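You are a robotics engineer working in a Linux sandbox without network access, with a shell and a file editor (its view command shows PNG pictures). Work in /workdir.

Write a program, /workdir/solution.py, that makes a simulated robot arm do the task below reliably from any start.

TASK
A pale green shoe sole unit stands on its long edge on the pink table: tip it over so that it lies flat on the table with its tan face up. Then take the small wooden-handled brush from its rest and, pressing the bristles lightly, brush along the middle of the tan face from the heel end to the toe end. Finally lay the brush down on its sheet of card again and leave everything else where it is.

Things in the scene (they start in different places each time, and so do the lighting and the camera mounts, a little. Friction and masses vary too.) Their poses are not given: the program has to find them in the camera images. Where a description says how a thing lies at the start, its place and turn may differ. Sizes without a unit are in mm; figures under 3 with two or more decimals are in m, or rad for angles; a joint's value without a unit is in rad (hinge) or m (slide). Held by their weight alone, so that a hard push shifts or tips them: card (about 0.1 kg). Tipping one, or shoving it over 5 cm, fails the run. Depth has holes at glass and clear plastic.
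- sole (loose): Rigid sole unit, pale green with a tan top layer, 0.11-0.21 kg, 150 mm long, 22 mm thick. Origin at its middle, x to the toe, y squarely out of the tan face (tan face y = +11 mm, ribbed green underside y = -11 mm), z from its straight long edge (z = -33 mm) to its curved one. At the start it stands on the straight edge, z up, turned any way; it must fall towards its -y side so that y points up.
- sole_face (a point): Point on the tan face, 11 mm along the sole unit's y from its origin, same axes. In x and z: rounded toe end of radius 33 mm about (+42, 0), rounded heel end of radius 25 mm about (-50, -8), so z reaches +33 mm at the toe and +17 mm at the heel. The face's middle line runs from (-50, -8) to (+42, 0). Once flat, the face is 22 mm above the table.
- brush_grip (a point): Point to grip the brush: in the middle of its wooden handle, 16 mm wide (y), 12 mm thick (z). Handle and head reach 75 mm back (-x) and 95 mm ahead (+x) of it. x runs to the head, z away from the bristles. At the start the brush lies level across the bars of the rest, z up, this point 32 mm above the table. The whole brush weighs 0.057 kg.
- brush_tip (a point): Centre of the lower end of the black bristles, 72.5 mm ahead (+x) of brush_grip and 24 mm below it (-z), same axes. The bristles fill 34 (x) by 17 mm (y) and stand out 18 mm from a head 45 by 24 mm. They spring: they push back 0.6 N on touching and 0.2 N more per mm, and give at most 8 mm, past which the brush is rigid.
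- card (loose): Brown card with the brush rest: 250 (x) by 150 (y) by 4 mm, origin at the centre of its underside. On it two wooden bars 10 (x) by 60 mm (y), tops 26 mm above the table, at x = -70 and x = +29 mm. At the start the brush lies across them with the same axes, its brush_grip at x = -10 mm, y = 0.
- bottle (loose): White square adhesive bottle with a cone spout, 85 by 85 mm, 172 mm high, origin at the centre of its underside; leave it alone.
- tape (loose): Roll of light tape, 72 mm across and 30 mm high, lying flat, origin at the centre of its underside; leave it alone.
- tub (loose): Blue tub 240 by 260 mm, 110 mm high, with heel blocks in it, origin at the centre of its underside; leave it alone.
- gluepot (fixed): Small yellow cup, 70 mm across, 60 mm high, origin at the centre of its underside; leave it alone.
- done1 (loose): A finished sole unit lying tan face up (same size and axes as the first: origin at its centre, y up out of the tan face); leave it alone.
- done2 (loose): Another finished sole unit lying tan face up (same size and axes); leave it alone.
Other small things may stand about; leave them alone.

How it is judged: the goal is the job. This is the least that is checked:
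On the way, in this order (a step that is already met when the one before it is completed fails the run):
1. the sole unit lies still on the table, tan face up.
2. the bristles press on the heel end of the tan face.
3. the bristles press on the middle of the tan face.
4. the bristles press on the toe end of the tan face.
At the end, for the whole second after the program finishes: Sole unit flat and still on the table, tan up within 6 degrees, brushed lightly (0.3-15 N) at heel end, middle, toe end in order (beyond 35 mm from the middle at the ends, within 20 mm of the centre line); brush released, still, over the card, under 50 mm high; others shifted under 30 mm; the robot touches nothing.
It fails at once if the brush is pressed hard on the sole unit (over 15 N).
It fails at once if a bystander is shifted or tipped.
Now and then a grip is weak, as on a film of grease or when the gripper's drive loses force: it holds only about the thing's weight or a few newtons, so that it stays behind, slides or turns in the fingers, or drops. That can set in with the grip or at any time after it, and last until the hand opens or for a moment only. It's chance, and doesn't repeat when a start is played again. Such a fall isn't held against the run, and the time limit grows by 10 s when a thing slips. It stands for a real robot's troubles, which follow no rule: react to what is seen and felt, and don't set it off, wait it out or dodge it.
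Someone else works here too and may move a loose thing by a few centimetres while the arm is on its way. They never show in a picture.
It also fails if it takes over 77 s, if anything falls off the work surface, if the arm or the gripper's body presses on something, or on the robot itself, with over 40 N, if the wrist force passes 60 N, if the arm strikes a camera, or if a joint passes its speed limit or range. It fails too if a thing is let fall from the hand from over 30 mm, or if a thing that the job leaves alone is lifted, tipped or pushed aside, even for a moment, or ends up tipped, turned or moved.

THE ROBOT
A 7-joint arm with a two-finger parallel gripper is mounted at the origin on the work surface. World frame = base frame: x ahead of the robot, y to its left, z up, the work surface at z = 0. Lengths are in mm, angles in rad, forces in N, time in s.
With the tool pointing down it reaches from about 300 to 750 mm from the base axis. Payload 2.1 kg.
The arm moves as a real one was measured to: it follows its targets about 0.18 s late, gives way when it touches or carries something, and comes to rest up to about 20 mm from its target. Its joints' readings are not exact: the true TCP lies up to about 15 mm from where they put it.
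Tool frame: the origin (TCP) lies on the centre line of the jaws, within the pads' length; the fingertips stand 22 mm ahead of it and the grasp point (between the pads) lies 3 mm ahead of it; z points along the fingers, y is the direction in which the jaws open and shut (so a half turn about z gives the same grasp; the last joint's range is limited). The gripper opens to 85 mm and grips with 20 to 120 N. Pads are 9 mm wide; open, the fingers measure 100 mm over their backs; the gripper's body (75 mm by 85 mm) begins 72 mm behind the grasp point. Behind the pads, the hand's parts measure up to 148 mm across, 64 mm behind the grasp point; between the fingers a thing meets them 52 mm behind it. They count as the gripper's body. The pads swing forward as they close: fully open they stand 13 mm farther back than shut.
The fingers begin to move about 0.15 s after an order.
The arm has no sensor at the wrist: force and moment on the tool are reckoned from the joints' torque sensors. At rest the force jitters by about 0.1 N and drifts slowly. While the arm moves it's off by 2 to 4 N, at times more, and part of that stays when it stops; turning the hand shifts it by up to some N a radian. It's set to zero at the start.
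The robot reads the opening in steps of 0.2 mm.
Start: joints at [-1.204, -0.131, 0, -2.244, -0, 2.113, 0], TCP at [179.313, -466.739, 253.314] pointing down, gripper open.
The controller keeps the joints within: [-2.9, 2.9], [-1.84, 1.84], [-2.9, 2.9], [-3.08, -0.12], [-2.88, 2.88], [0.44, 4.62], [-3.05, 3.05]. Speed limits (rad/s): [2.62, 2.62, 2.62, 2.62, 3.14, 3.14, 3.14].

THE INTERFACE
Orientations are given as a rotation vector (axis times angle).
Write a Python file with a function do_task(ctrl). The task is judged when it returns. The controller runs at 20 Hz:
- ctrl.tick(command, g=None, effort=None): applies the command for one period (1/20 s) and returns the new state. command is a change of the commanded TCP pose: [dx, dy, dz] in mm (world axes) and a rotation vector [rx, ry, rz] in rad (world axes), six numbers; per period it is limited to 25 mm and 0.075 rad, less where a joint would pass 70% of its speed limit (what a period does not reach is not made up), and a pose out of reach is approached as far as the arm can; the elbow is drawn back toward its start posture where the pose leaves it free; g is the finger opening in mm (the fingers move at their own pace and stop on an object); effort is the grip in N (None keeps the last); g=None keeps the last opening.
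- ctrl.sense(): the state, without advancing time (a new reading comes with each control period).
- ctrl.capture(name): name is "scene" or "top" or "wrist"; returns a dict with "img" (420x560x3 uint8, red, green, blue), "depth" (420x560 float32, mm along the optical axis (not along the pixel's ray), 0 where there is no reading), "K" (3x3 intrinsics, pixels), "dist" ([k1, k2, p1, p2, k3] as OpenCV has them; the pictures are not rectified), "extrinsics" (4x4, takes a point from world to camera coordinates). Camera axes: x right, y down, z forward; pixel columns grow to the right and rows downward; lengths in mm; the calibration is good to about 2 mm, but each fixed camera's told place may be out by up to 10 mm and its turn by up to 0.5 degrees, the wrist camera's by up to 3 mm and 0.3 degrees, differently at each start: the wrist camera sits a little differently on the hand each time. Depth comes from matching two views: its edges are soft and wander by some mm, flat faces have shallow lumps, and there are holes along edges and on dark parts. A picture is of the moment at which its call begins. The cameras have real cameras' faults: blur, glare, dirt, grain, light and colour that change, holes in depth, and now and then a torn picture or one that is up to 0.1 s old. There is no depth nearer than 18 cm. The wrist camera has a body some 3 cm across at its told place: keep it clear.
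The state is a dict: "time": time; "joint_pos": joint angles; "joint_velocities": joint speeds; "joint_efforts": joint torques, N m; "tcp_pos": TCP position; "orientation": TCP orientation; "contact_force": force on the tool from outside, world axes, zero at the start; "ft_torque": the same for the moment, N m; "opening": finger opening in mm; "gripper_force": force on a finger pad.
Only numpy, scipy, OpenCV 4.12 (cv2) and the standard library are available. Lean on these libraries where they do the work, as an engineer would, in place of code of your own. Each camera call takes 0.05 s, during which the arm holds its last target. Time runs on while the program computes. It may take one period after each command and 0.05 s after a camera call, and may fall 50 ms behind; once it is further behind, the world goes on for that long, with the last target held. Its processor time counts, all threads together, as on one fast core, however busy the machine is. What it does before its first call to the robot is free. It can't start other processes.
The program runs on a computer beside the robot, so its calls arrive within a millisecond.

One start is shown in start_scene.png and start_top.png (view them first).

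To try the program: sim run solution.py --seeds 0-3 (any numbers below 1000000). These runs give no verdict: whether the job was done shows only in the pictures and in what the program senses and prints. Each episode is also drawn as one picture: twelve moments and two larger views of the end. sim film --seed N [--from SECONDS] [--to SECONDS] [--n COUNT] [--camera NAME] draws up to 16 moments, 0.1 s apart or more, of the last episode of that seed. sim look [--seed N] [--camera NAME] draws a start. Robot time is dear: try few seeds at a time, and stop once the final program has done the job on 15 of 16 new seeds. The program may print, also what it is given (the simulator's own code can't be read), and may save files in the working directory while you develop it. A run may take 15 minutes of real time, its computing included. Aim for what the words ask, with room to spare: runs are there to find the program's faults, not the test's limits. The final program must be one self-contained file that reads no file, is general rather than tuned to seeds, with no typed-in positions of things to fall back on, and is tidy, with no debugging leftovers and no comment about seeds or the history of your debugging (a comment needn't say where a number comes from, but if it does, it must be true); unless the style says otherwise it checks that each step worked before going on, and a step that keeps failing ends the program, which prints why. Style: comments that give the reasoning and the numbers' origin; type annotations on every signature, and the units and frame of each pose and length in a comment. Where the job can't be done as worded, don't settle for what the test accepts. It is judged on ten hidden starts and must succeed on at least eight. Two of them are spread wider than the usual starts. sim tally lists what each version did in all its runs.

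View /workdir/start_scene.png

View /workdir/start_top.png

```bash
cd /workdir; ls -la; sim --help; sim run --help; sim look --help; sim film --help; nproc; python3 -c "import cv2,scipy,numpy;print(cv2.__version__,scipy.__version__,numpy.__version__)"; python3 -c "import matplotlib"
```

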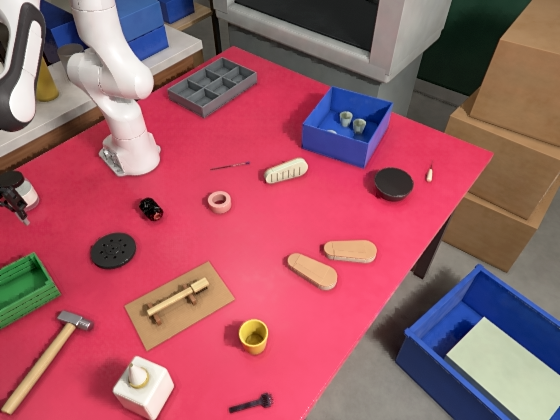

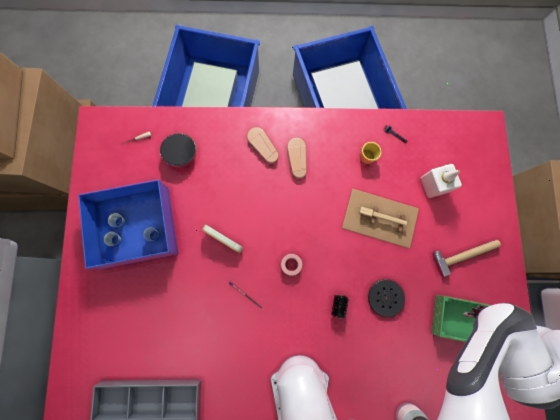

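```text
total 556
drwxr-xr-x  3 agent agent   4096 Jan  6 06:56 .
drwxr-xr-x 23 root  root    4096 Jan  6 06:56 ..
drwxr-xr-x  2 agent agent   4096 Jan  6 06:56 pics
-rw-r--r--  1 agent agent 310834 Jan  1  1970 start_scene.png
-rw-r--r--  1 agent agent 244976 Jan  1  1970 start_top.png
usage: sim [-h] {run,look,film,tally} ...

positional arguments:
  {run,look,film,tally}

options:
  -h, --help            show this help message and exit
usage: sim run [-h] [--seeds SEEDS] [--film] program

positional arguments:
  program

options:
  -h, --help     show this help message and exit
  --seeds SEEDS
  --film
usage: sim look [-h] [--seed SEED] [--camera CAMERA]

options:
  -h, --help       show this help message and exit
  --seed SEED
  --camera CAMERA
usage: sim film [-h] [--seed SEED] [--from START] [--to STOP] [--n N]
                [--camera CAMERA]

options:
  -h, --help       show this help message and exit
  --seed SEED
  --from START
  --to STOP
  --n N
  --camera CAMERA
4
4.12.0 1.16.1 2.3.5
Traceback (most recent call last):
  File "<string>", line 1, in <module>
    import matplotlib
ModuleNotFoundError: No module named 'matplotlib'
```

```bash
cd /workdir; for s in 1 2 3 4 5 6; do sim look --seed $s --camera top; done; sim look --seed 1 --camera wrist; sim look --seed 1; ls pics; sim tally
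```

```bash
cd /workdir; mkdir -p dev data; cat > dev/grab.py <<'E'
import numpy as np, pickle, time, os
def do_task(ctrl):
    s=ctrl.sense(); print(s)
    d={n:[ctrl.capture(n) for _ in range(2)] for n in ("scene","top","wrist")}
    d['s']=s
    k=len([f for f in os.listdir('data') if f.startswith('g')])
    pickle.dump(d,open('data/g%d_%d.pkl'%(k,os.getpid()),'wb'))
    for n in ("scene","top","wrist"):
        c=d[n][0]; print(n,c['K'],c['dist'],np.linalg.inv(c['extrinsics']).round(3))
E
time sim run dev/grab.py --seeds 0; ls data pics
```

```text
picture: /workdir/pics/look_1.png
picture: /workdir/pics/look_2.png
picture: /workdir/pics/look_3.png
picture: /workdir/pics/look_4.png
picture: /workdir/pics/look_5.png
picture: /workdir/pics/look_6.png
picture: /workdir/pics/look_7.png
picture: /workdir/pics/look_8.png
look_1.png
look_2.png
look_3.png
look_4.png
look_5.png
look_6.png
look_7.png
look_8.png
no runs yet
```

```text
seed 0: ran (1.6 s)
  peaks (forces smoothed over 0.04 s; joint_speed as a share of its limit): {'wrist_N': 0.06, 'joint_speed': 0.0}
  printed:
    {'time': 0.0, 'joint_pos': array([-1.20400165e+00, -1.31275318e-01,  3.12238903e-06, -2.24797140e+00,
           -1.98539750e-07,  2.11259342e+00,  3.10655247e-06]), 'joint_velocities': array([-0.00242524, -0.0009562 , -0.00174859, -0.00053254,  0.00132428,
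            0.00314587,  0.00036778]), 'joint_efforts': array([-1.67216899e-02, -2.66948451e+01, -1.27580215e-01,  2.36178659e+01,
            6.77505242e-01,  2.51162548e+00,  3.94500265e-02]), 'tcp_pos': array([ 178.70929995, -465.16640356,  251.43705883]), 'orientation': array([-2.5873958 ,  1.77774291,  0.00530815]), 'contact_force': array([0., 0., 0.]), 'ft_torque': array([-0.00219739, -0.00142136, -0.00330523]), 'gripper_force': 0.0, 'opening': 85.455}
    scene [[437.675    0.     276.9625]
     [  0.     437.675  208.625 ]
     [  0.       0.       1.    ]] [0.069 0.    0.    0.    0.   ] [[ 7.810000e-01  4.690000e-01 -4.120000e-01  1.099452e+03]
     [ 6.250000e-01 -5.850000e-01  5.170000e-01 -6.010530e+02]
     [ 1.000000e-03 -6.610000e-01 -7.500000e-01  1.046012e+03]
     [ 0.000000e+00  0.000000e+00  0.000000e+00  1.000000e+00]]
    top [[341.29375   0.      281.18875]
     [  0.      340.9525  210.34875]
     [  0.        0.        1.     ]] [-5.334e-02  6.130e-02  9.000e-05  2.300e-04 -2.032e-02] [[-2.800000e-02 -9.760000e-01  2.150000e-01  3.240740e+02]
     [-1.000000e+00  2.800000e-02 -3.000000e-03  7.080200e+01]
     [-3.000000e-03 -2.150000e-01 -9.770000e-01  1.169204e+03]
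     [ 0.000000e+00  0.000000e+00  0.000000e+00  1.000000e+00]]
    wrist [[344.53125   0.      282.4575 ]
     [  0.      344.05    211.1625 ]
     [  0.        0.        1.     ]] [-0.05506  0.06144 -0.00035  0.00123 -0.02112] [[ 9.33000e-01  3.44000e-01  1.02000e-01  1.41467e+02]
     [ 3.59000e-01 -8.95000e-01 -2.64000e-01 -3.91755e+02]
     [ 0.00000e+00  2.83000e-01 -9.59000e-01  4.01761e+02]
     [ 0.00000e+00  0.00000e+00  0.00000e+00  1.00000e+00]]
1 run
data:
g0_1349.pkl

pics:
look_1.png
look_2.png
look_3.png
look_4.png
look_5.png
look_6.png
look_7.png
look_8.png

real	0m5.907s
user	0m0.030s
sys	0m0.000s
```

```bash
cd /workdir; python3 -c "
import cv2,numpy as np
im=[cv2.imread(f'pics/look_{i}.png') for i in range(1,9)]
print([i.shape for i in im])
im=[cv2.resize(i,(560,420)) for i in im]+[np.zeros((420,560,3),np.uint8)]
cv2.imwrite('dev/m.png',np.vstack([np.hstack(im[i:i+3]) for i in (0,3,6)]))
import pickle,glob
d=pickle.load(open(glob.glob('data/g0*')[0],'rb'))
r=[]
for n in ('scene','top','wrist'):
  c=d[n][0];D=c['depth'];lo,hi=np.percentile(D[D>0],[2,80])
  v=cv2.applyColorMap(np.clip((D-lo)/(hi-lo)*255,0,255).astype(np.uint8),cv2.COLORMAP_JET);v[D==0]=0
  r.append(np.vstack([c['img'][...,::-1],v]))
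cv2.imwrite('dev/n.png',np.hstack(r))
"
```

View /workdir/dev/m.png

View /workdir/dev/n.png

```text
[(420, 560, 3), (420, 560, 3), (420, 560, 3), (420, 560, 3), (420, 560, 3), (420, 560, 3), (420, 560, 3), (420, 560, 3)]
```

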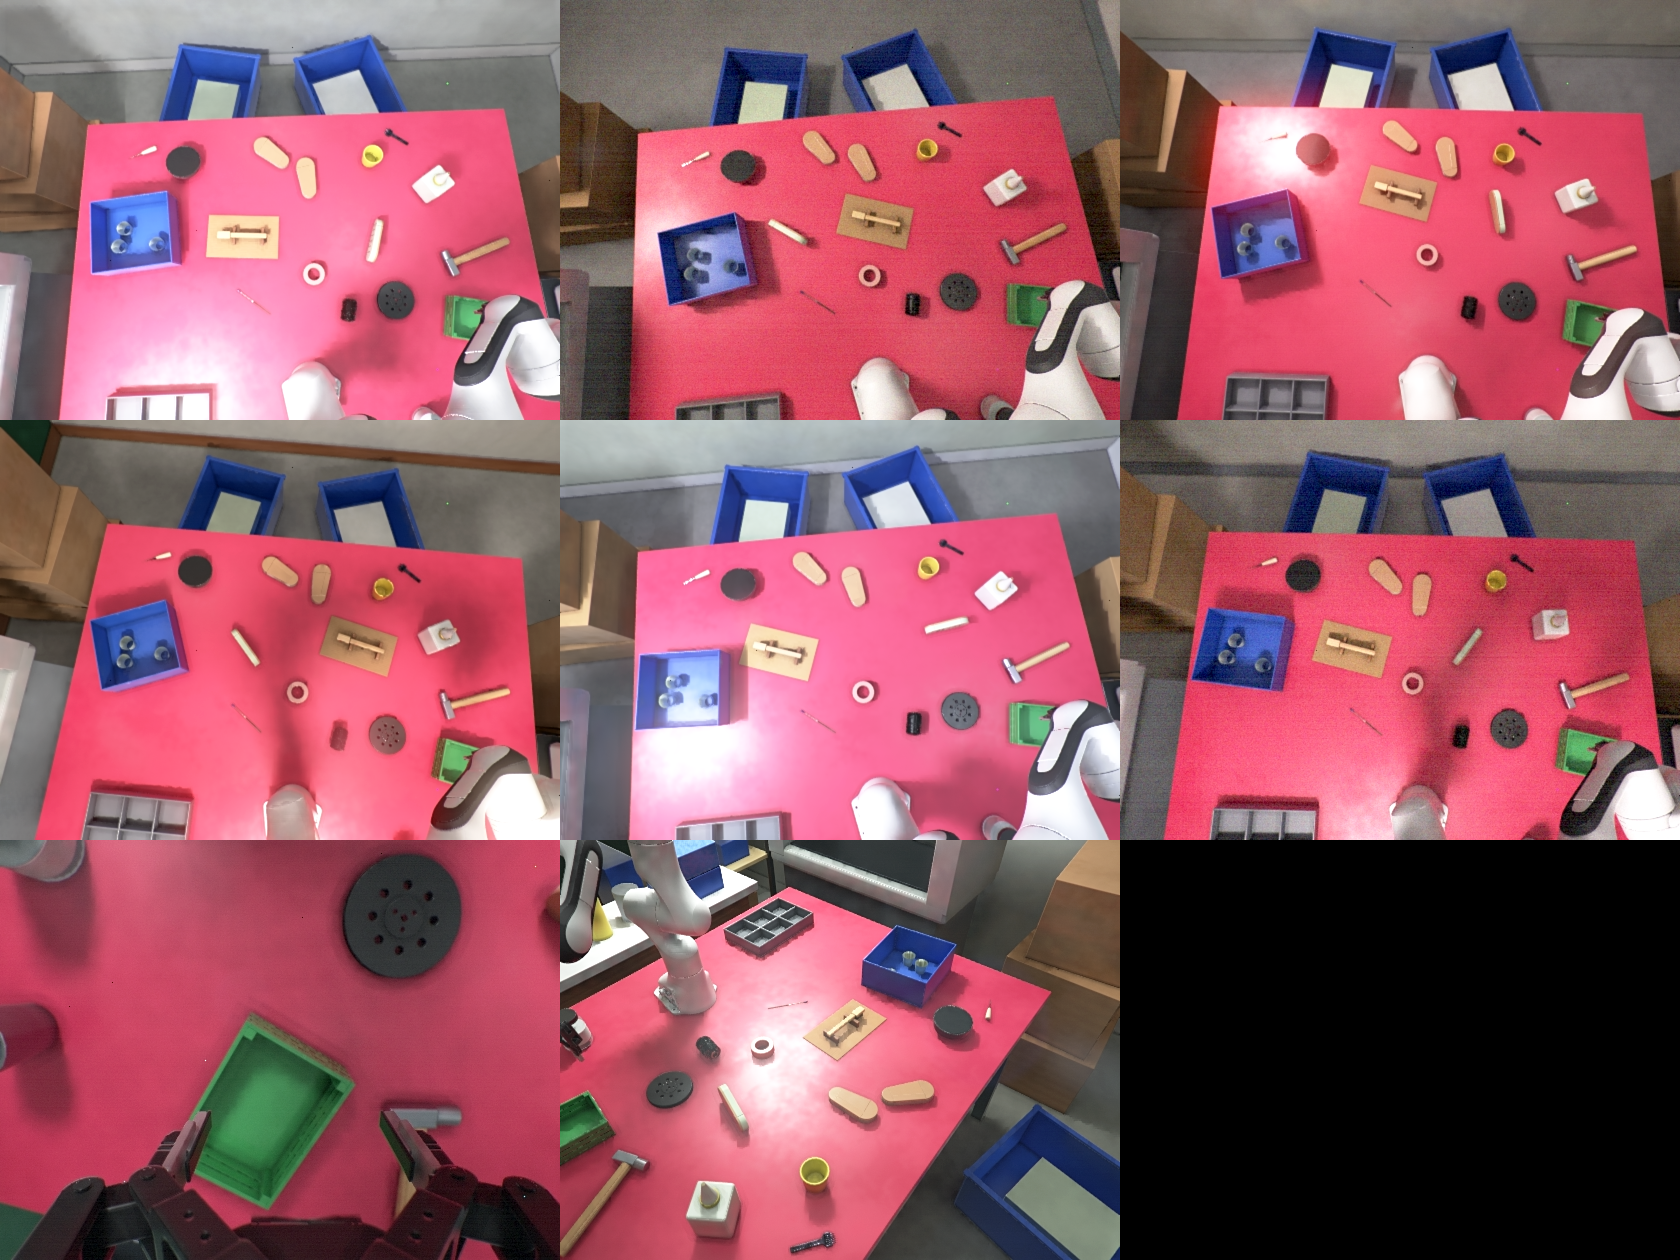

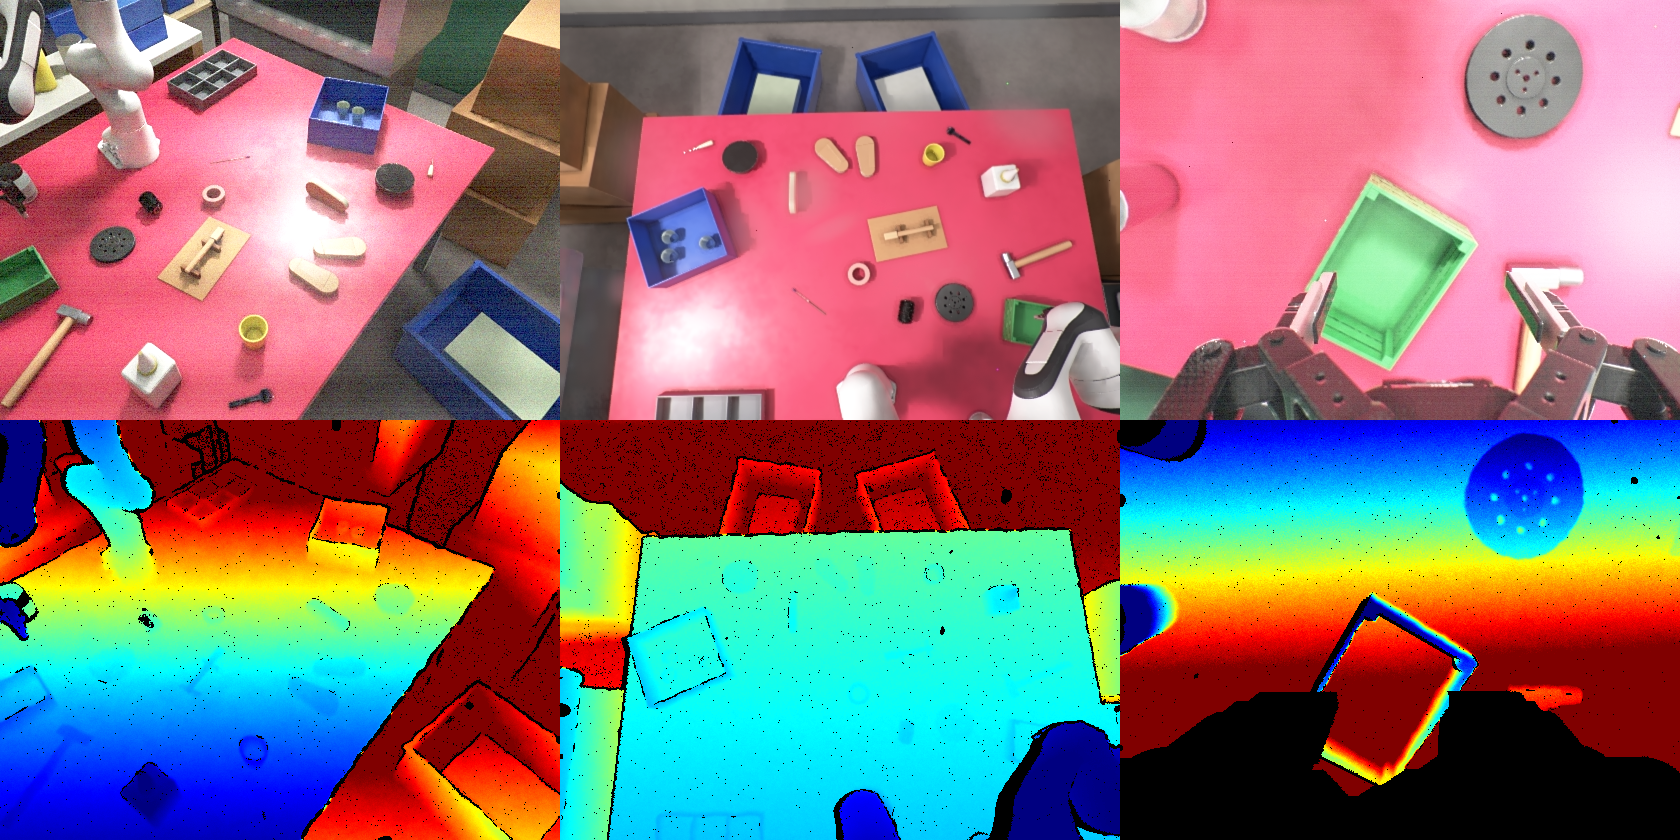

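```bash
cd /workdir; cat > dev/u.py <<'E'
import numpy as np, cv2, pickle, glob
def rays(c):
    u,v=np.meshgrid(np.arange(560.),np.arange(420.))
    p=cv2.undistortPoints(np.stack([u,v],-1).reshape(-1,1,2),c['K'],np.array(c['dist'])).reshape(420,560,2)
    return np.dstack([p,np.ones((420,560))])
def cloud(c):
    T=np.linalg.inv(c['extrinsics']);P=rays(c)*c['depth'][...,None]
    return P@T[:3,:3].T+T[:3,3]
def plane(P,ok):
    Q=P[ok&(abs(P[...,2])<35)][::7];A=np.c_[Q[:,:2],np.ones(len(Q))];w=np.array([0,0,np.median(Q[:,2])])
    for t in (15,8,4,3,3):
        m=abs(A@w-Q[:,2])<t;w=np.linalg.lstsq(A[m],Q[m,2],rcond=None)[0]
    return w,(A@w-Q[:,2])[m].std()
def hv(c,lo=-8,hi=70):
    P=cloud(c);ok=c['depth']>0;w,s=plane(P,ok);H=P[...,2]-P[...,:2]@w[:2]-w[2]
    v=cv2.applyColorMap(np.clip((H-lo)/(hi-lo)*255,0,255).astype(np.uint8),cv2.COLORMAP_TURBO);v[~ok]=0
    return v,w,s
E
python3 -c "
import sys;sys.path.insert(0,'dev')
from u import *
d=pickle.load(open(glob.glob('data/g0*')[0],'rb'))
r=[]
for n in ('scene','top'):
  a=[]
  for c in d[n]:
    v,w,s=hv(c);print(n,w,s);a.append(cv2.resize(v[60:360,100:500],None,fx=2,fy=2,interpolation=0))
  r.append(np.hstack(a))
print(hv(d['wrist'][0])[1:])
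cv2.imwrite('dev/n.png',np.vstack(r))
"
```

View /workdir/dev/n.png

```text
scene [-5.93492406e-03  6.13363244e-03  1.77655063e+01] 1.6251507137482368
scene [-6.15079507e-03  6.22721628e-03  1.79135531e+01] 1.6191747349139822
top [-2.36670017e-03  2.04563495e-03  6.03589370e+00] 1.6340177824355953
top [-1.92821615e-03  2.04708425e-03  5.91452558e+00] 1.644788506413266
(array([-5.32509774e-04, -3.30640978e-02, -5.95784582e+00]), np.float64(0.8553871130231033))
```

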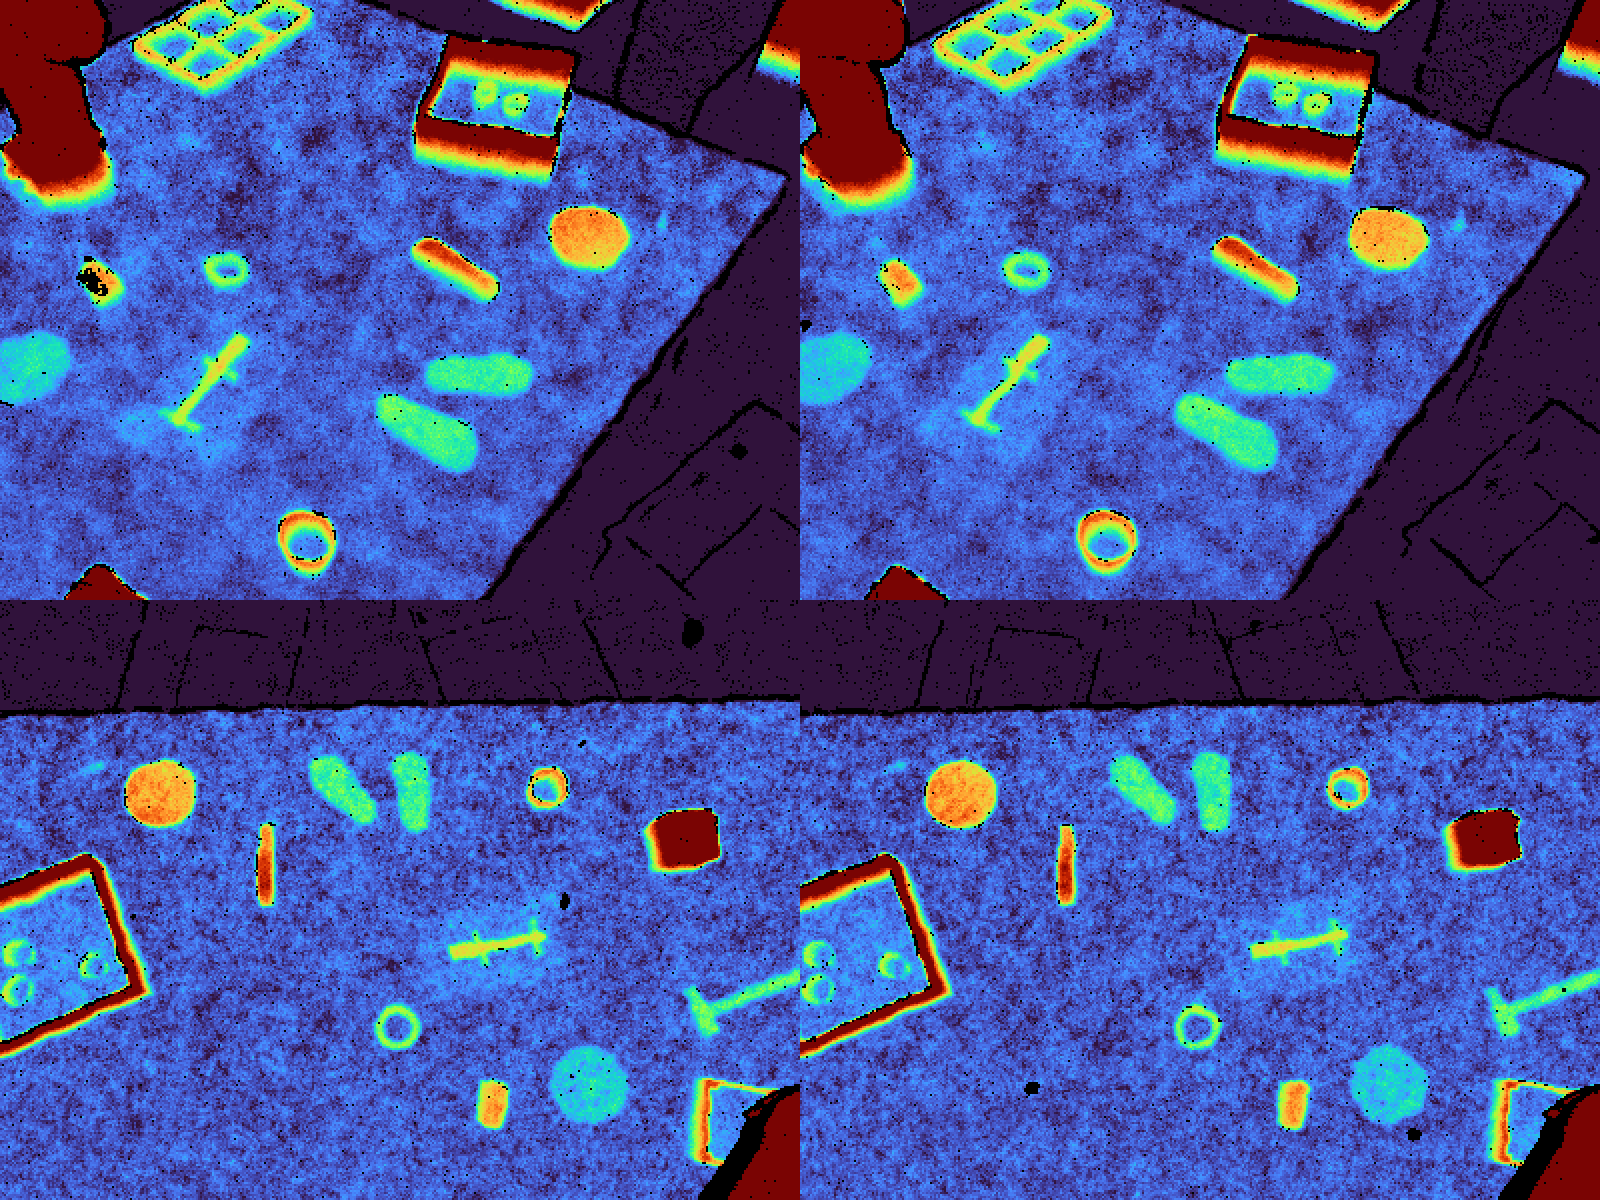

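```bash
cd /workdir; cat > dev/ex1.py <<'E'
import numpy as np, cv2, pickle, os, sys
sys.path.insert(0,'/workdir/dev')
from u import *
from scipy.spatial.transform import Rotation as Ro
def down(y): return Ro.from_euler('z',y)*Ro.from_euler('x',np.pi)
def do_task(ctrl):
    L=[];C=[]
    s=ctrl.sense(); st=dict(p=s['tcp_pos'].copy(),R=Ro.from_rotvec(s['orientation']))
    def tick(d,g=None,e=None):
        s=ctrl.tick(d,g,e); st['p']=st['p']+d[:3]; st['R']=Ro.from_rotvec(d[3:])*st['R']
        L.append(dict(s,cp=st['p'].copy(),cR=st['R'].as_rotvec()));return s
    def wait(n,g=None):
        for i in range(n): tick(np.zeros(6),g)
    def mv(p,y,T,g=None):
        dp=np.array(p)-st['p'];dr=(down(y)*st['R'].inv()).as_rotvec();n=int(T*20)
        t=np.linspace(0,1,n+1);f=np.diff(10*t**3-15*t**4+6*t**5)
        for k in f: tick(np.r_[dp,dr]*k,g)
    def cap(n,tag):
        c=ctrl.capture(n);c['s']=ctrl.sense();c['tag']=tag;c['name']=n;C.append(c);return c
    c=cap('top','t');cap('scene','s');cap('wrist','w0')
    P=cloud(c);ok=c['depth']>0;w,_=plane(P,ok);H=P[...,2]-P[...,:2]@w[:2]-w[2]
    n,lab=cv2.connectedComponents(((H>17)&ok).astype(np.uint8))
    sole=brush=None
    for i in range(1,n):
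        m=lab==i
        if m.sum()<80: continue
        Q=P[m][:,:2].astype(np.float32);h=H[m];top=np.percentile(h,90)
        Q=Q[h>top*.7]
        (x,y),(a,b),an=cv2.minAreaRect(Q);an=np.radians(an)
        if a<b:a,b=b,a;an+=np.pi/2
        print(np.round([x,y,a,b,an,top],1))
        if 120<a<170 and b<40 and 52<top<72: sole=(x,y,an)
        if 150<a<190 and b<70 and 30<top<44: brush=(x,y,an)
    print(sole,brush)
    mv([400,-300,300],-1.2,1.5);wait(15);cap('wrist','a')
    for o,nm in ((brush,'b'),(sole,'s')):
        y0=(o[2]+np.pi/2+np.pi/2)%np.pi-np.pi if nm=='b' else (o[2]+np.pi)%np.pi-np.pi/2
        mv([o[0],o[1],230],y0,2);wait(15);cap('wrist',nm+'230')
        mv([o[0],o[1],130],y0,1);wait(15);cap('wrist',nm+'130');cap('wrist',nm+'130')
        mv([o[0],o[1],130],y0+1.2,1.7);wait(15);cap('wrist',nm+'130r')
        mv([o[0],o[1],230],y0+1.2,1);wait(15);cap('wrist',nm+'230r')
    o=sole
    mv([o[0],o[1],130],y0,1.7,g=16);wait(15);cap('wrist','closed')
    # slow free motions
    for i in range(40): tick(np.array([0,0,-.5,0,0,0]))
    wait(20)
    for i in range(60): tick(np.array([0,2.,0,0,0,0]))
    wait(20)
    for i in range(60): tick(np.array([-2,0,0,0,0,0.]))
    wait(20)
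    for i in range(20): tick(np.array([0,0,.5,0,0,0]))
    wait(20);cap('wrist','end')
    pickle.dump((L,C),open('data/ex1.pkl','wb'))
E
sim run dev/ex1.py --seeds 1
cat >> dev/u.py <<'E'
def plot(series,fn,w=1500,h=200):
    rows=[]
    for name,t,Y in series:
        Y=np.array(Y,float).reshape(len(t),-1);im=np.full((h,w,3),255,np.uint8);lo,hi=Y.min(),Y.max()+1e-9;t=np.array(t)
        X=(t-t[0])/(t[-1]-t[0])*(w-70)+60
        for s in range(int(np.ceil(t[0])),int(t[-1])+1):
            x=int((s-t[0])/(t[-1]-t[0])*(w-70)+60);cv2.line(im,(x,0),(x,h),(230,230,230));cv2.putText(im,str(s),(x,h-3),0,.35,(0,0,0))
        f=lambda y:h-12-(y-lo)/(hi-lo)*(h-24)
        for v in np.linspace(lo,hi,5): cv2.putText(im,'%.3g'%v,(0,int(f(v))+4),0,.4,(0,0,0));cv2.line(im,(55,int(f(v))),(w,int(f(v))),(235,235,235))
        if lo<0<hi: cv2.line(im,(55,int(f(0))),(w,int(f(0))),(150,150,150))
        for k in range(Y.shape[1]): cv2.polylines(im,[np.c_[X,f(Y[:,k])].astype(np.int32)],False,[(0,0,220),(0,150,0),(220,0,0),(0,0,0),(200,0,200),(0,180,180),(180,180,0)][k],1,cv2.LINE_AA)
        cv2.putText(im,name,(70,14),0,.5,(0,0,0));cv2.line(im,(0,h-1),(w,h-1),(0,0,0));rows.append(im)
    cv2.imwrite(fn,np.vstack(rows))
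def tile(ims,n,fn):
    ims=list(ims)+[np.zeros_like(ims[0])]*(-len(ims)%n)
    cv2.imwrite(fn,np.vstack([np.hstack(ims[i:i+n]) for i in range(0,len(ims),n)]))
E
python3 -c "
import sys;sys.path.insert(0,'dev')
from u import *
from scipy.spatial.transform import Rotation as Ro
L,C=pickle.load(open('data/ex1.pkl','rb'))
g=lambda k:np.array([l[k] for l in L]);t=g('time')
re=(Ro.from_rotvec(g('orientation'))*Ro.from_rotvec(g('cR')).inv()).as_rotvec()
plot([('p',t,g('tcp_pos')),('err',t,np.clip(g('tcp_pos')-g('cp'),-20,20)),('rerr',t,np.clip(re,-.05,.05)),('F',t,g('contact_force')),('M',t,g('ft_torque')),('qd',t,g('joint_velocities'))],'dev/p.png')
ims=[]
for c in C:
  if c['name']=='wrist':
    v,w,s=hv(c);T=np.linalg.inv(c['extrinsics']);p=c['s']['tcp_pos'];R=Ro.from_rotvec(c['s']['orientation']).as_matrix()
    print(c['tag'],w[:2].round(4),(w@[p[0],p[1],1]).round(1),round(s,2),p.round(0),(R.T@(T[:3,3]-p)).round(2))
    if c['tag'] in('b230','b130r','s130','s130r','closed','b130') and len(ims)<12 and c['tag']!=last: ims+=[c['img'][...,::-1],v]
    last=c['tag']
print(R.T@T[:3,:3])
tile(ims,4,'dev/n.png')
"
```

View /workdir/dev/p.png

View /workdir/dev/n.png

```text
seed 1: ran (37.33 s, 0.12 s of it while the program computed)
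  peaks (forces smoothed over 0.04 s; joint_speed as a share of its limit): {'wrist_N': 1.48, 'joint_speed': 0.71}
  printed:
    [9.9280e+02 1.1047e+03 3.4650e+02 3.2600e+01 1.0000e-01 7.7200e+01]
    [793.7 118.  148.9  61.1   0.8  25.4]
    [761.  436.6 118.  113.1   1.3  52.1]
    [ 759.1 -251.1   75.9   67.1    2.1   48.2]
    [ 6.926e+02 -1.080e+01  1.445e+02  6.170e+01  1.000e-01  2.560e+01]
    [ 637.3 -447.6   95.3   81.3    2.2  119.1]
    [506.6 590.4 284.6 258.4   1.7  96.3]
    [ 446.8 -229.8  136.7   25.1    2.8   63.4]
    [528.4 640.8  47.7  46.3   1.8  29.2]
    [489.3 227.4 164.   19.3   1.5  38.7]
    [473.4 537.3  38.9  24.1   2.8  33.6]
    [469.9 665.8  43.8  20.6   2.8  31.3]
    [ 379.3 -582.3  234.3   84.7    1.7   27.8]
    [2.203e+02 9.631e+02 4.577e+02 5.210e+01 1.000e-01 9.810e+01]
    [345.7 -14.9  66.2  63.9   2.1  31. ]
    [ 237.7 -275.1   79.5   53.4    2.8   21.7]
    [ 183.6 -491.7  132.1   94.6    2.9   55.8]
    [ 182.3 -306.8  328.4  181.6    1.5  664.7]
    [ 223.7 -121.3   69.    40.9    3.    47.5]
    [ 71.   30.3 122.1  95.4   1.6 430.7]
    [-43.1 497.6 330.6  80.3   1.5  43.3]
    [ -94.1 -320.5   43.9    9.6    2.1   54.5]
    [112.4 -16.2  53.7  16.2   1.3 665.9]
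    (446.790283203125, -229.77359008789062, np.float64(2.833388615902394)) (489.3235778808594, 227.44210815429688, np.float64(1.5081368068772398))
seed 1 drawn, picture: /workdir/pics/film_2_1.png
1 run
w0 [ 0.0025 -0.0325] 10.5 0.86 [ 179. -465.  251.] [ -82.5     8.43 -149.99]
a [ 0.016  -0.0281] 10.9 0.91 [ 397. -300.  296.] [ -82.45    8.5  -149.91]
b230 [ 0.0286 -0.0013] 10.3 0.92 [481. 224. 227.] [ -82.52    8.44 -149.97]
b130 [ 0.0282 -0.0001] 9.9 1.09 [486. 225. 124.] [ -82.52    8.46 -150.14]
b130 [0.0281 0.0001] 9.9 1.09 [486. 225. 124.] [ -82.51    8.45 -150.13]
b130r [0.0368 0.0004] 10.5 1.32 [488. 225. 123.] [ -82.53    8.41 -150.05]
b230r [0.0317 0.0013] 10.9 0.99 [491. 224. 225.] [ -82.5     8.44 -149.99]
s230 [ 0.0238 -0.0152] 10.0 0.82 [ 441. -223.  227.] [ -82.48    8.44 -149.97]
s130 [ 0.0239 -0.0151] 9.3 0.71 [ 444. -225.  126.] [ -82.51    8.43 -150.03]
s130 [ 0.0239 -0.015 ] 9.3 0.71 [ 444. -225.  126.] [ -82.5     8.43 -150.03]
s130r [ 0.0202 -0.0153] 9.3 0.71 [ 445. -223.  125.] [ -82.5     8.43 -149.99]
s230r [ 0.0199 -0.0169] 10.3 0.83 [ 449. -223.  225.] [ -82.5     8.43 -149.99]
closed [ 0.0238 -0.0159] 9.3 0.72 [ 445. -225.  130.] [ -82.5     8.43 -149.99]
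end [ 0.0268 -0.0096] 8.2 0.7 [ 333. -103.  114.] [ -82.48    8.43 -149.99]
[[-6.82154638e-04  9.58025651e-01  2.86681681e-01]
 [-9.99999689e-01 -5.40312578e-04 -5.73880814e-04]
 [-3.94894822e-04 -2.86681984e-01  9.58025722e-01]]
```

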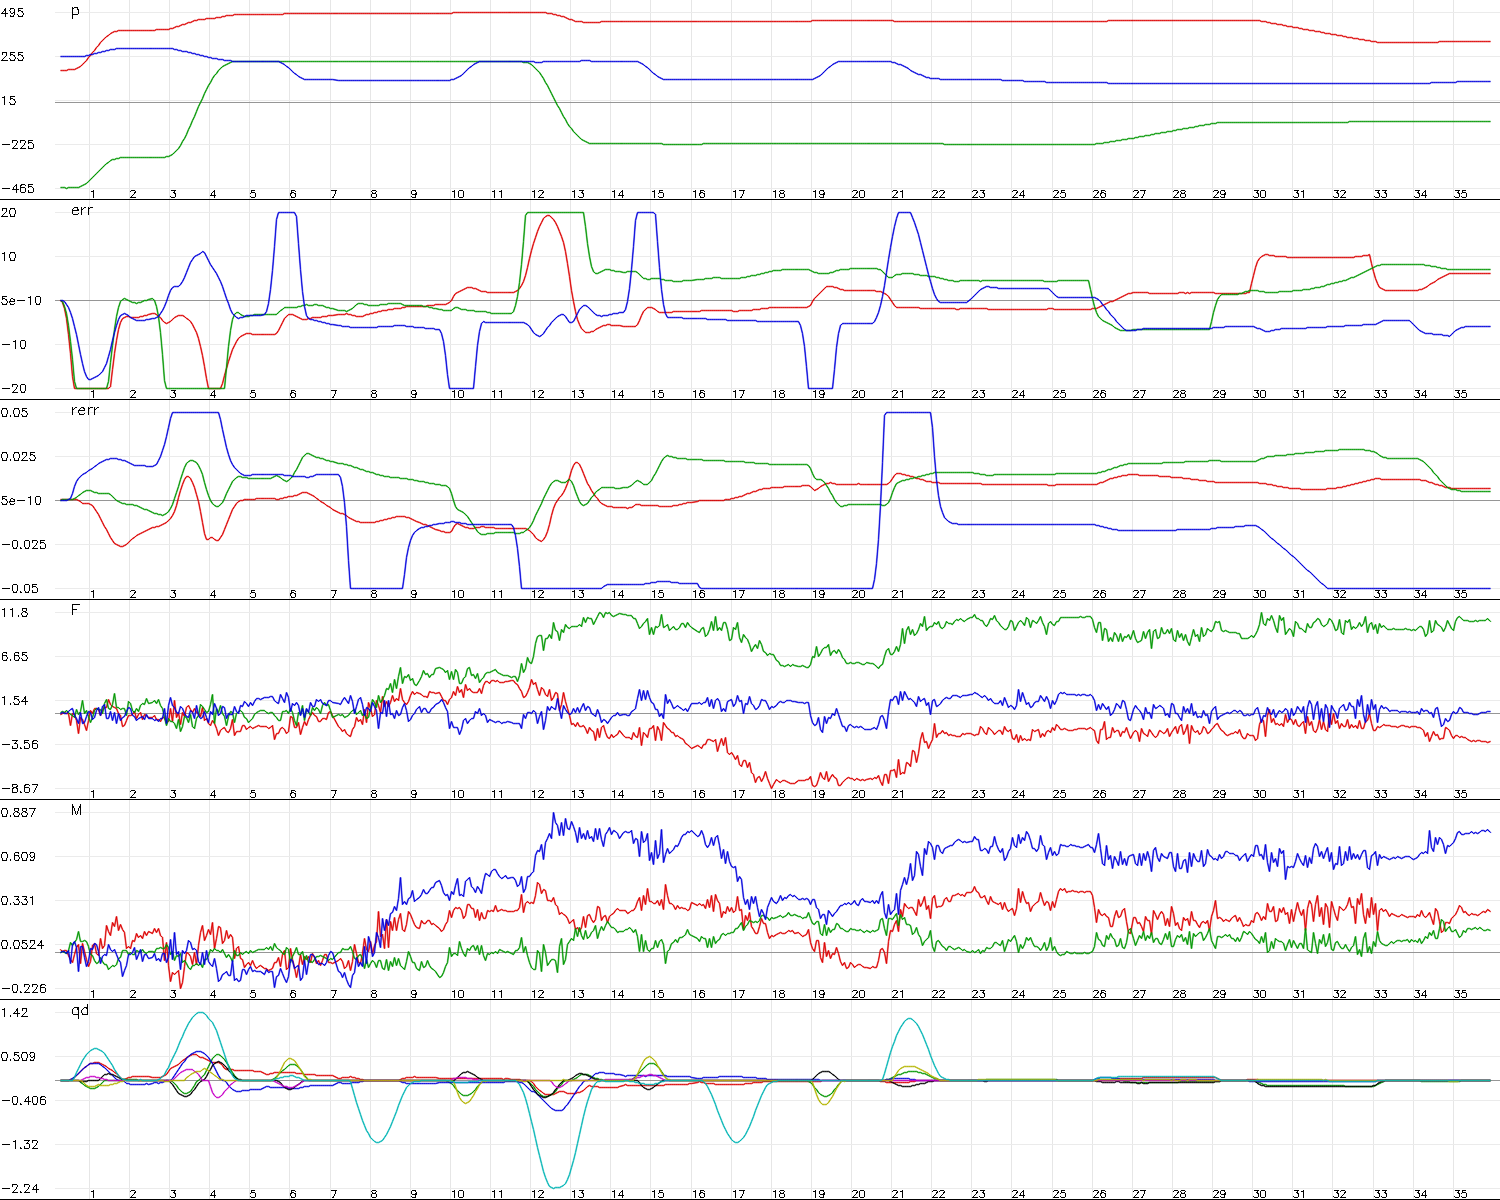

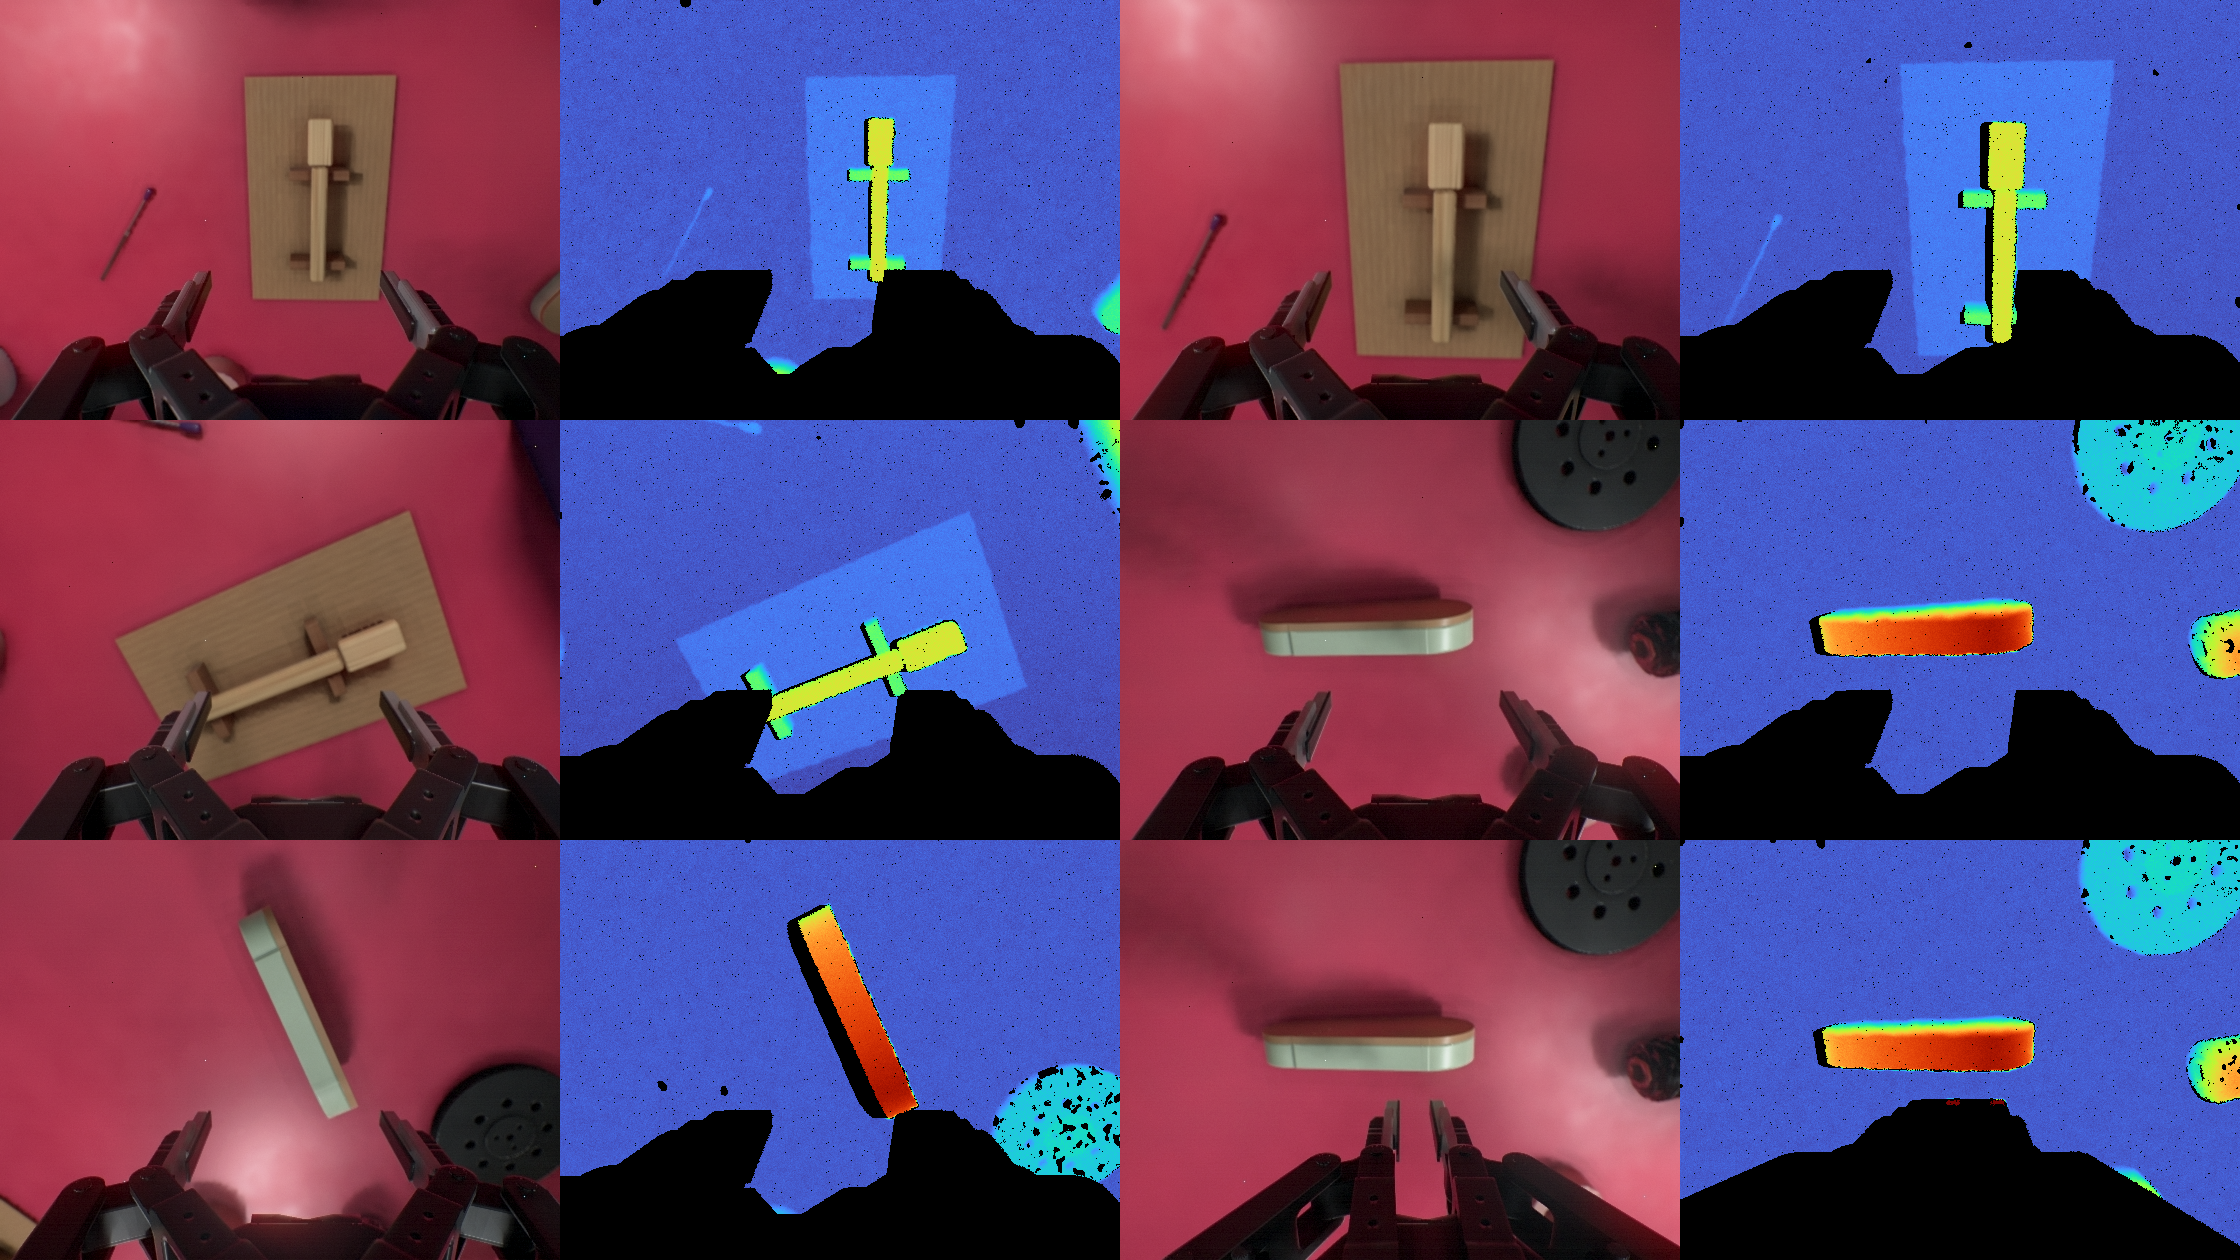

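```bash
cd /workdir; cat > dev/id.py <<'E'
import sys;sys.path.insert(0,'dev')
from u import *
from scipy.spatial.transform import Rotation as Ro
from scipy.optimize import least_squares
L,C=pickle.load(open('data/ex1.pkl','rb'))
g=lambda k:np.array([l[k] for l in L]);t=g('time')
DH=[(0,333,0),(0,0,-np.pi/2),(0,316,np.pi/2),(82.5,0,np.pi/2),(-82.5,384,-np.pi/2),(0,0,np.pi/2),(88,0,np.pi/2)]
def fk(q):
    T=np.eye(4)
    for (a,d,al),th in zip(DH,q):
        c,s,ca,sa=np.cos(th),np.sin(th),np.cos(al),np.sin(al)
        T=T@np.array([[c,-s,0,a],[s*ca,c*ca,-sa,-d*sa],[s*sa,c*sa,ca,d*ca],[0,0,0,1]])
    return T
for l in L[::150]:
    T=np.eye(4);T[:3,:3]=Ro.from_rotvec(l['orientation']).as_matrix();T[:3,3]=l['tcp_pos']
    X=np.linalg.inv(fk(l['joint_pos']))@T;print(X[:3,3].round(2),Ro.from_matrix(X[:3,:3]).as_rotvec().round(4),l['joint_pos'].round(2))
cp,p=g('cp'),g('tcp_pos')
tt=np.arange(t[0],t[-1],.005);u=cp[np.minimum(np.searchsorted(t,tt-1e-6),len(t)-1)]
from scipy.signal import lfilter
for tau in (.02,.05,.08,.1,.12,.15):
  a=np.exp(-.005/tau);y=lfilter([1-a],[1,-a],u-u[0],axis=0)+u[0];b=[]
  for d in np.arange(0,.25,.01):
    e=np.array([np.interp(t-d,tt,y[:,k]) for k in range(3)]).T-p;b.append((np.diff(e,axis=0).std().round(3),d))
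  print(tau,min(b))
for c in C:
  if c['name']!='wrist' or c['tag'][0] not in 'bs':continue
  P=cloud(c);ok=c['depth']>0;w,s=plane(P,ok);p=c['s']['tcp_pos'];n=np.array([-w[0],-w[1],1]);n/=np.linalg.norm(n)
  R=Ro.align_vectors([[0,0,1]],[n])[0].as_matrix();Q=(P-p)@R.T+p;Q[...,2]-=np.median(Q[ok][:,2])
  if c['tag'][0]=='b':
    m=ok&(Q[...,2]>33)&(Q[...,2]<45)&(np.hypot(Q[...,0]-489,Q[...,1]-227)<110);q=Q[m];e=np.percentile(q[:,1],99.5);h=q[q[:,1]>e-40]
    print(c['tag'],'end',e.round(1),'x',np.percentile(h[:,0],[1,99]).round(1),'z',np.median(h[:,2]).round(1),np.median(q[q[:,1]<e-55,2]).round(1),'tail',np.percentile(q[:,1],.5).round(1))
  else:
    m=ok&(Q[...,2]>35)&(np.hypot(Q[...,0]-447,Q[...,1]+230)<90);print(c['tag'],np.round(np.hstack(cv2.minAreaRect(Q[m][:,:2].astype('f4'))),1),np.percentile(Q[m][:,2],99).round(1))
print(min(c['depth'][c['depth']>0].min() for c in C if c['name']=='wrist'))
E
python3 dev/id.py
```

View /workdir/pics/film_2_1.png

```text
[  0.    -0.   276.43] [ 0. -0. -0.] [-1.2  -0.13 -0.   -2.25  0.    2.11 -0.  ]
[ -0.     0.   276.43] [-0. -0.  0.] [ 0.21  0.17  0.22 -2.23 -0.06  2.38  1.82]
[  0.     0.   276.43] [-0.  0.  0.] [-0.23  0.07 -0.24 -2.37  0.    2.41 -1.68]
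[  0.     0.   276.43] [-0.  0.  0.] [-0.44  0.06 -0.03 -2.37  0.    2.41 -1.72]
[  0.    -0.   276.43] [ 0.  0. -0.] [-0.3  -0.05  0.04 -2.59  0.    2.52 -1.49]
0.02 (np.float64(0.427), np.float64(0.19))
0.05 (np.float64(0.428), np.float64(0.17))
0.08 (np.float64(0.445), np.float64(0.14))
0.1 (np.float64(0.463), np.float64(0.12))
0.12 (np.float64(0.482), np.float64(0.1))
0.15 (np.float64(0.528), np.float64(0.08))
b230 end 296.1 x [492.2 515.1] z 37.4 37.2 tail 132.5
b130 end 297.4 x [493.2 515.9] z 37.3 37.1 tail 133.9
b130 end 297.5 x [493.1 516. ] z 37.3 37.0 tail 133.5
b130r end 294.8 x [493.3 515.8] z 36.8 36.6 tail 146.7
b230r end 293.5 x [492.3 515.4] z 37.2 36.9 tail 129.4
s230 [ 462.2 -246.7   30.5  140.4   73.1] 66.4
s130 [ 463.3 -245.3   34.2  139.4   72.3] 66.3
s130 [ 462.5 -247.1   32.7  139.2   70.8] 66.3
s130r [ 460.3 -247.8   23.4  143.9   72.8] 66.2
s230r [ 460.7 -248.3   22.7  142.8   73.1] 66.3
180.00035
```

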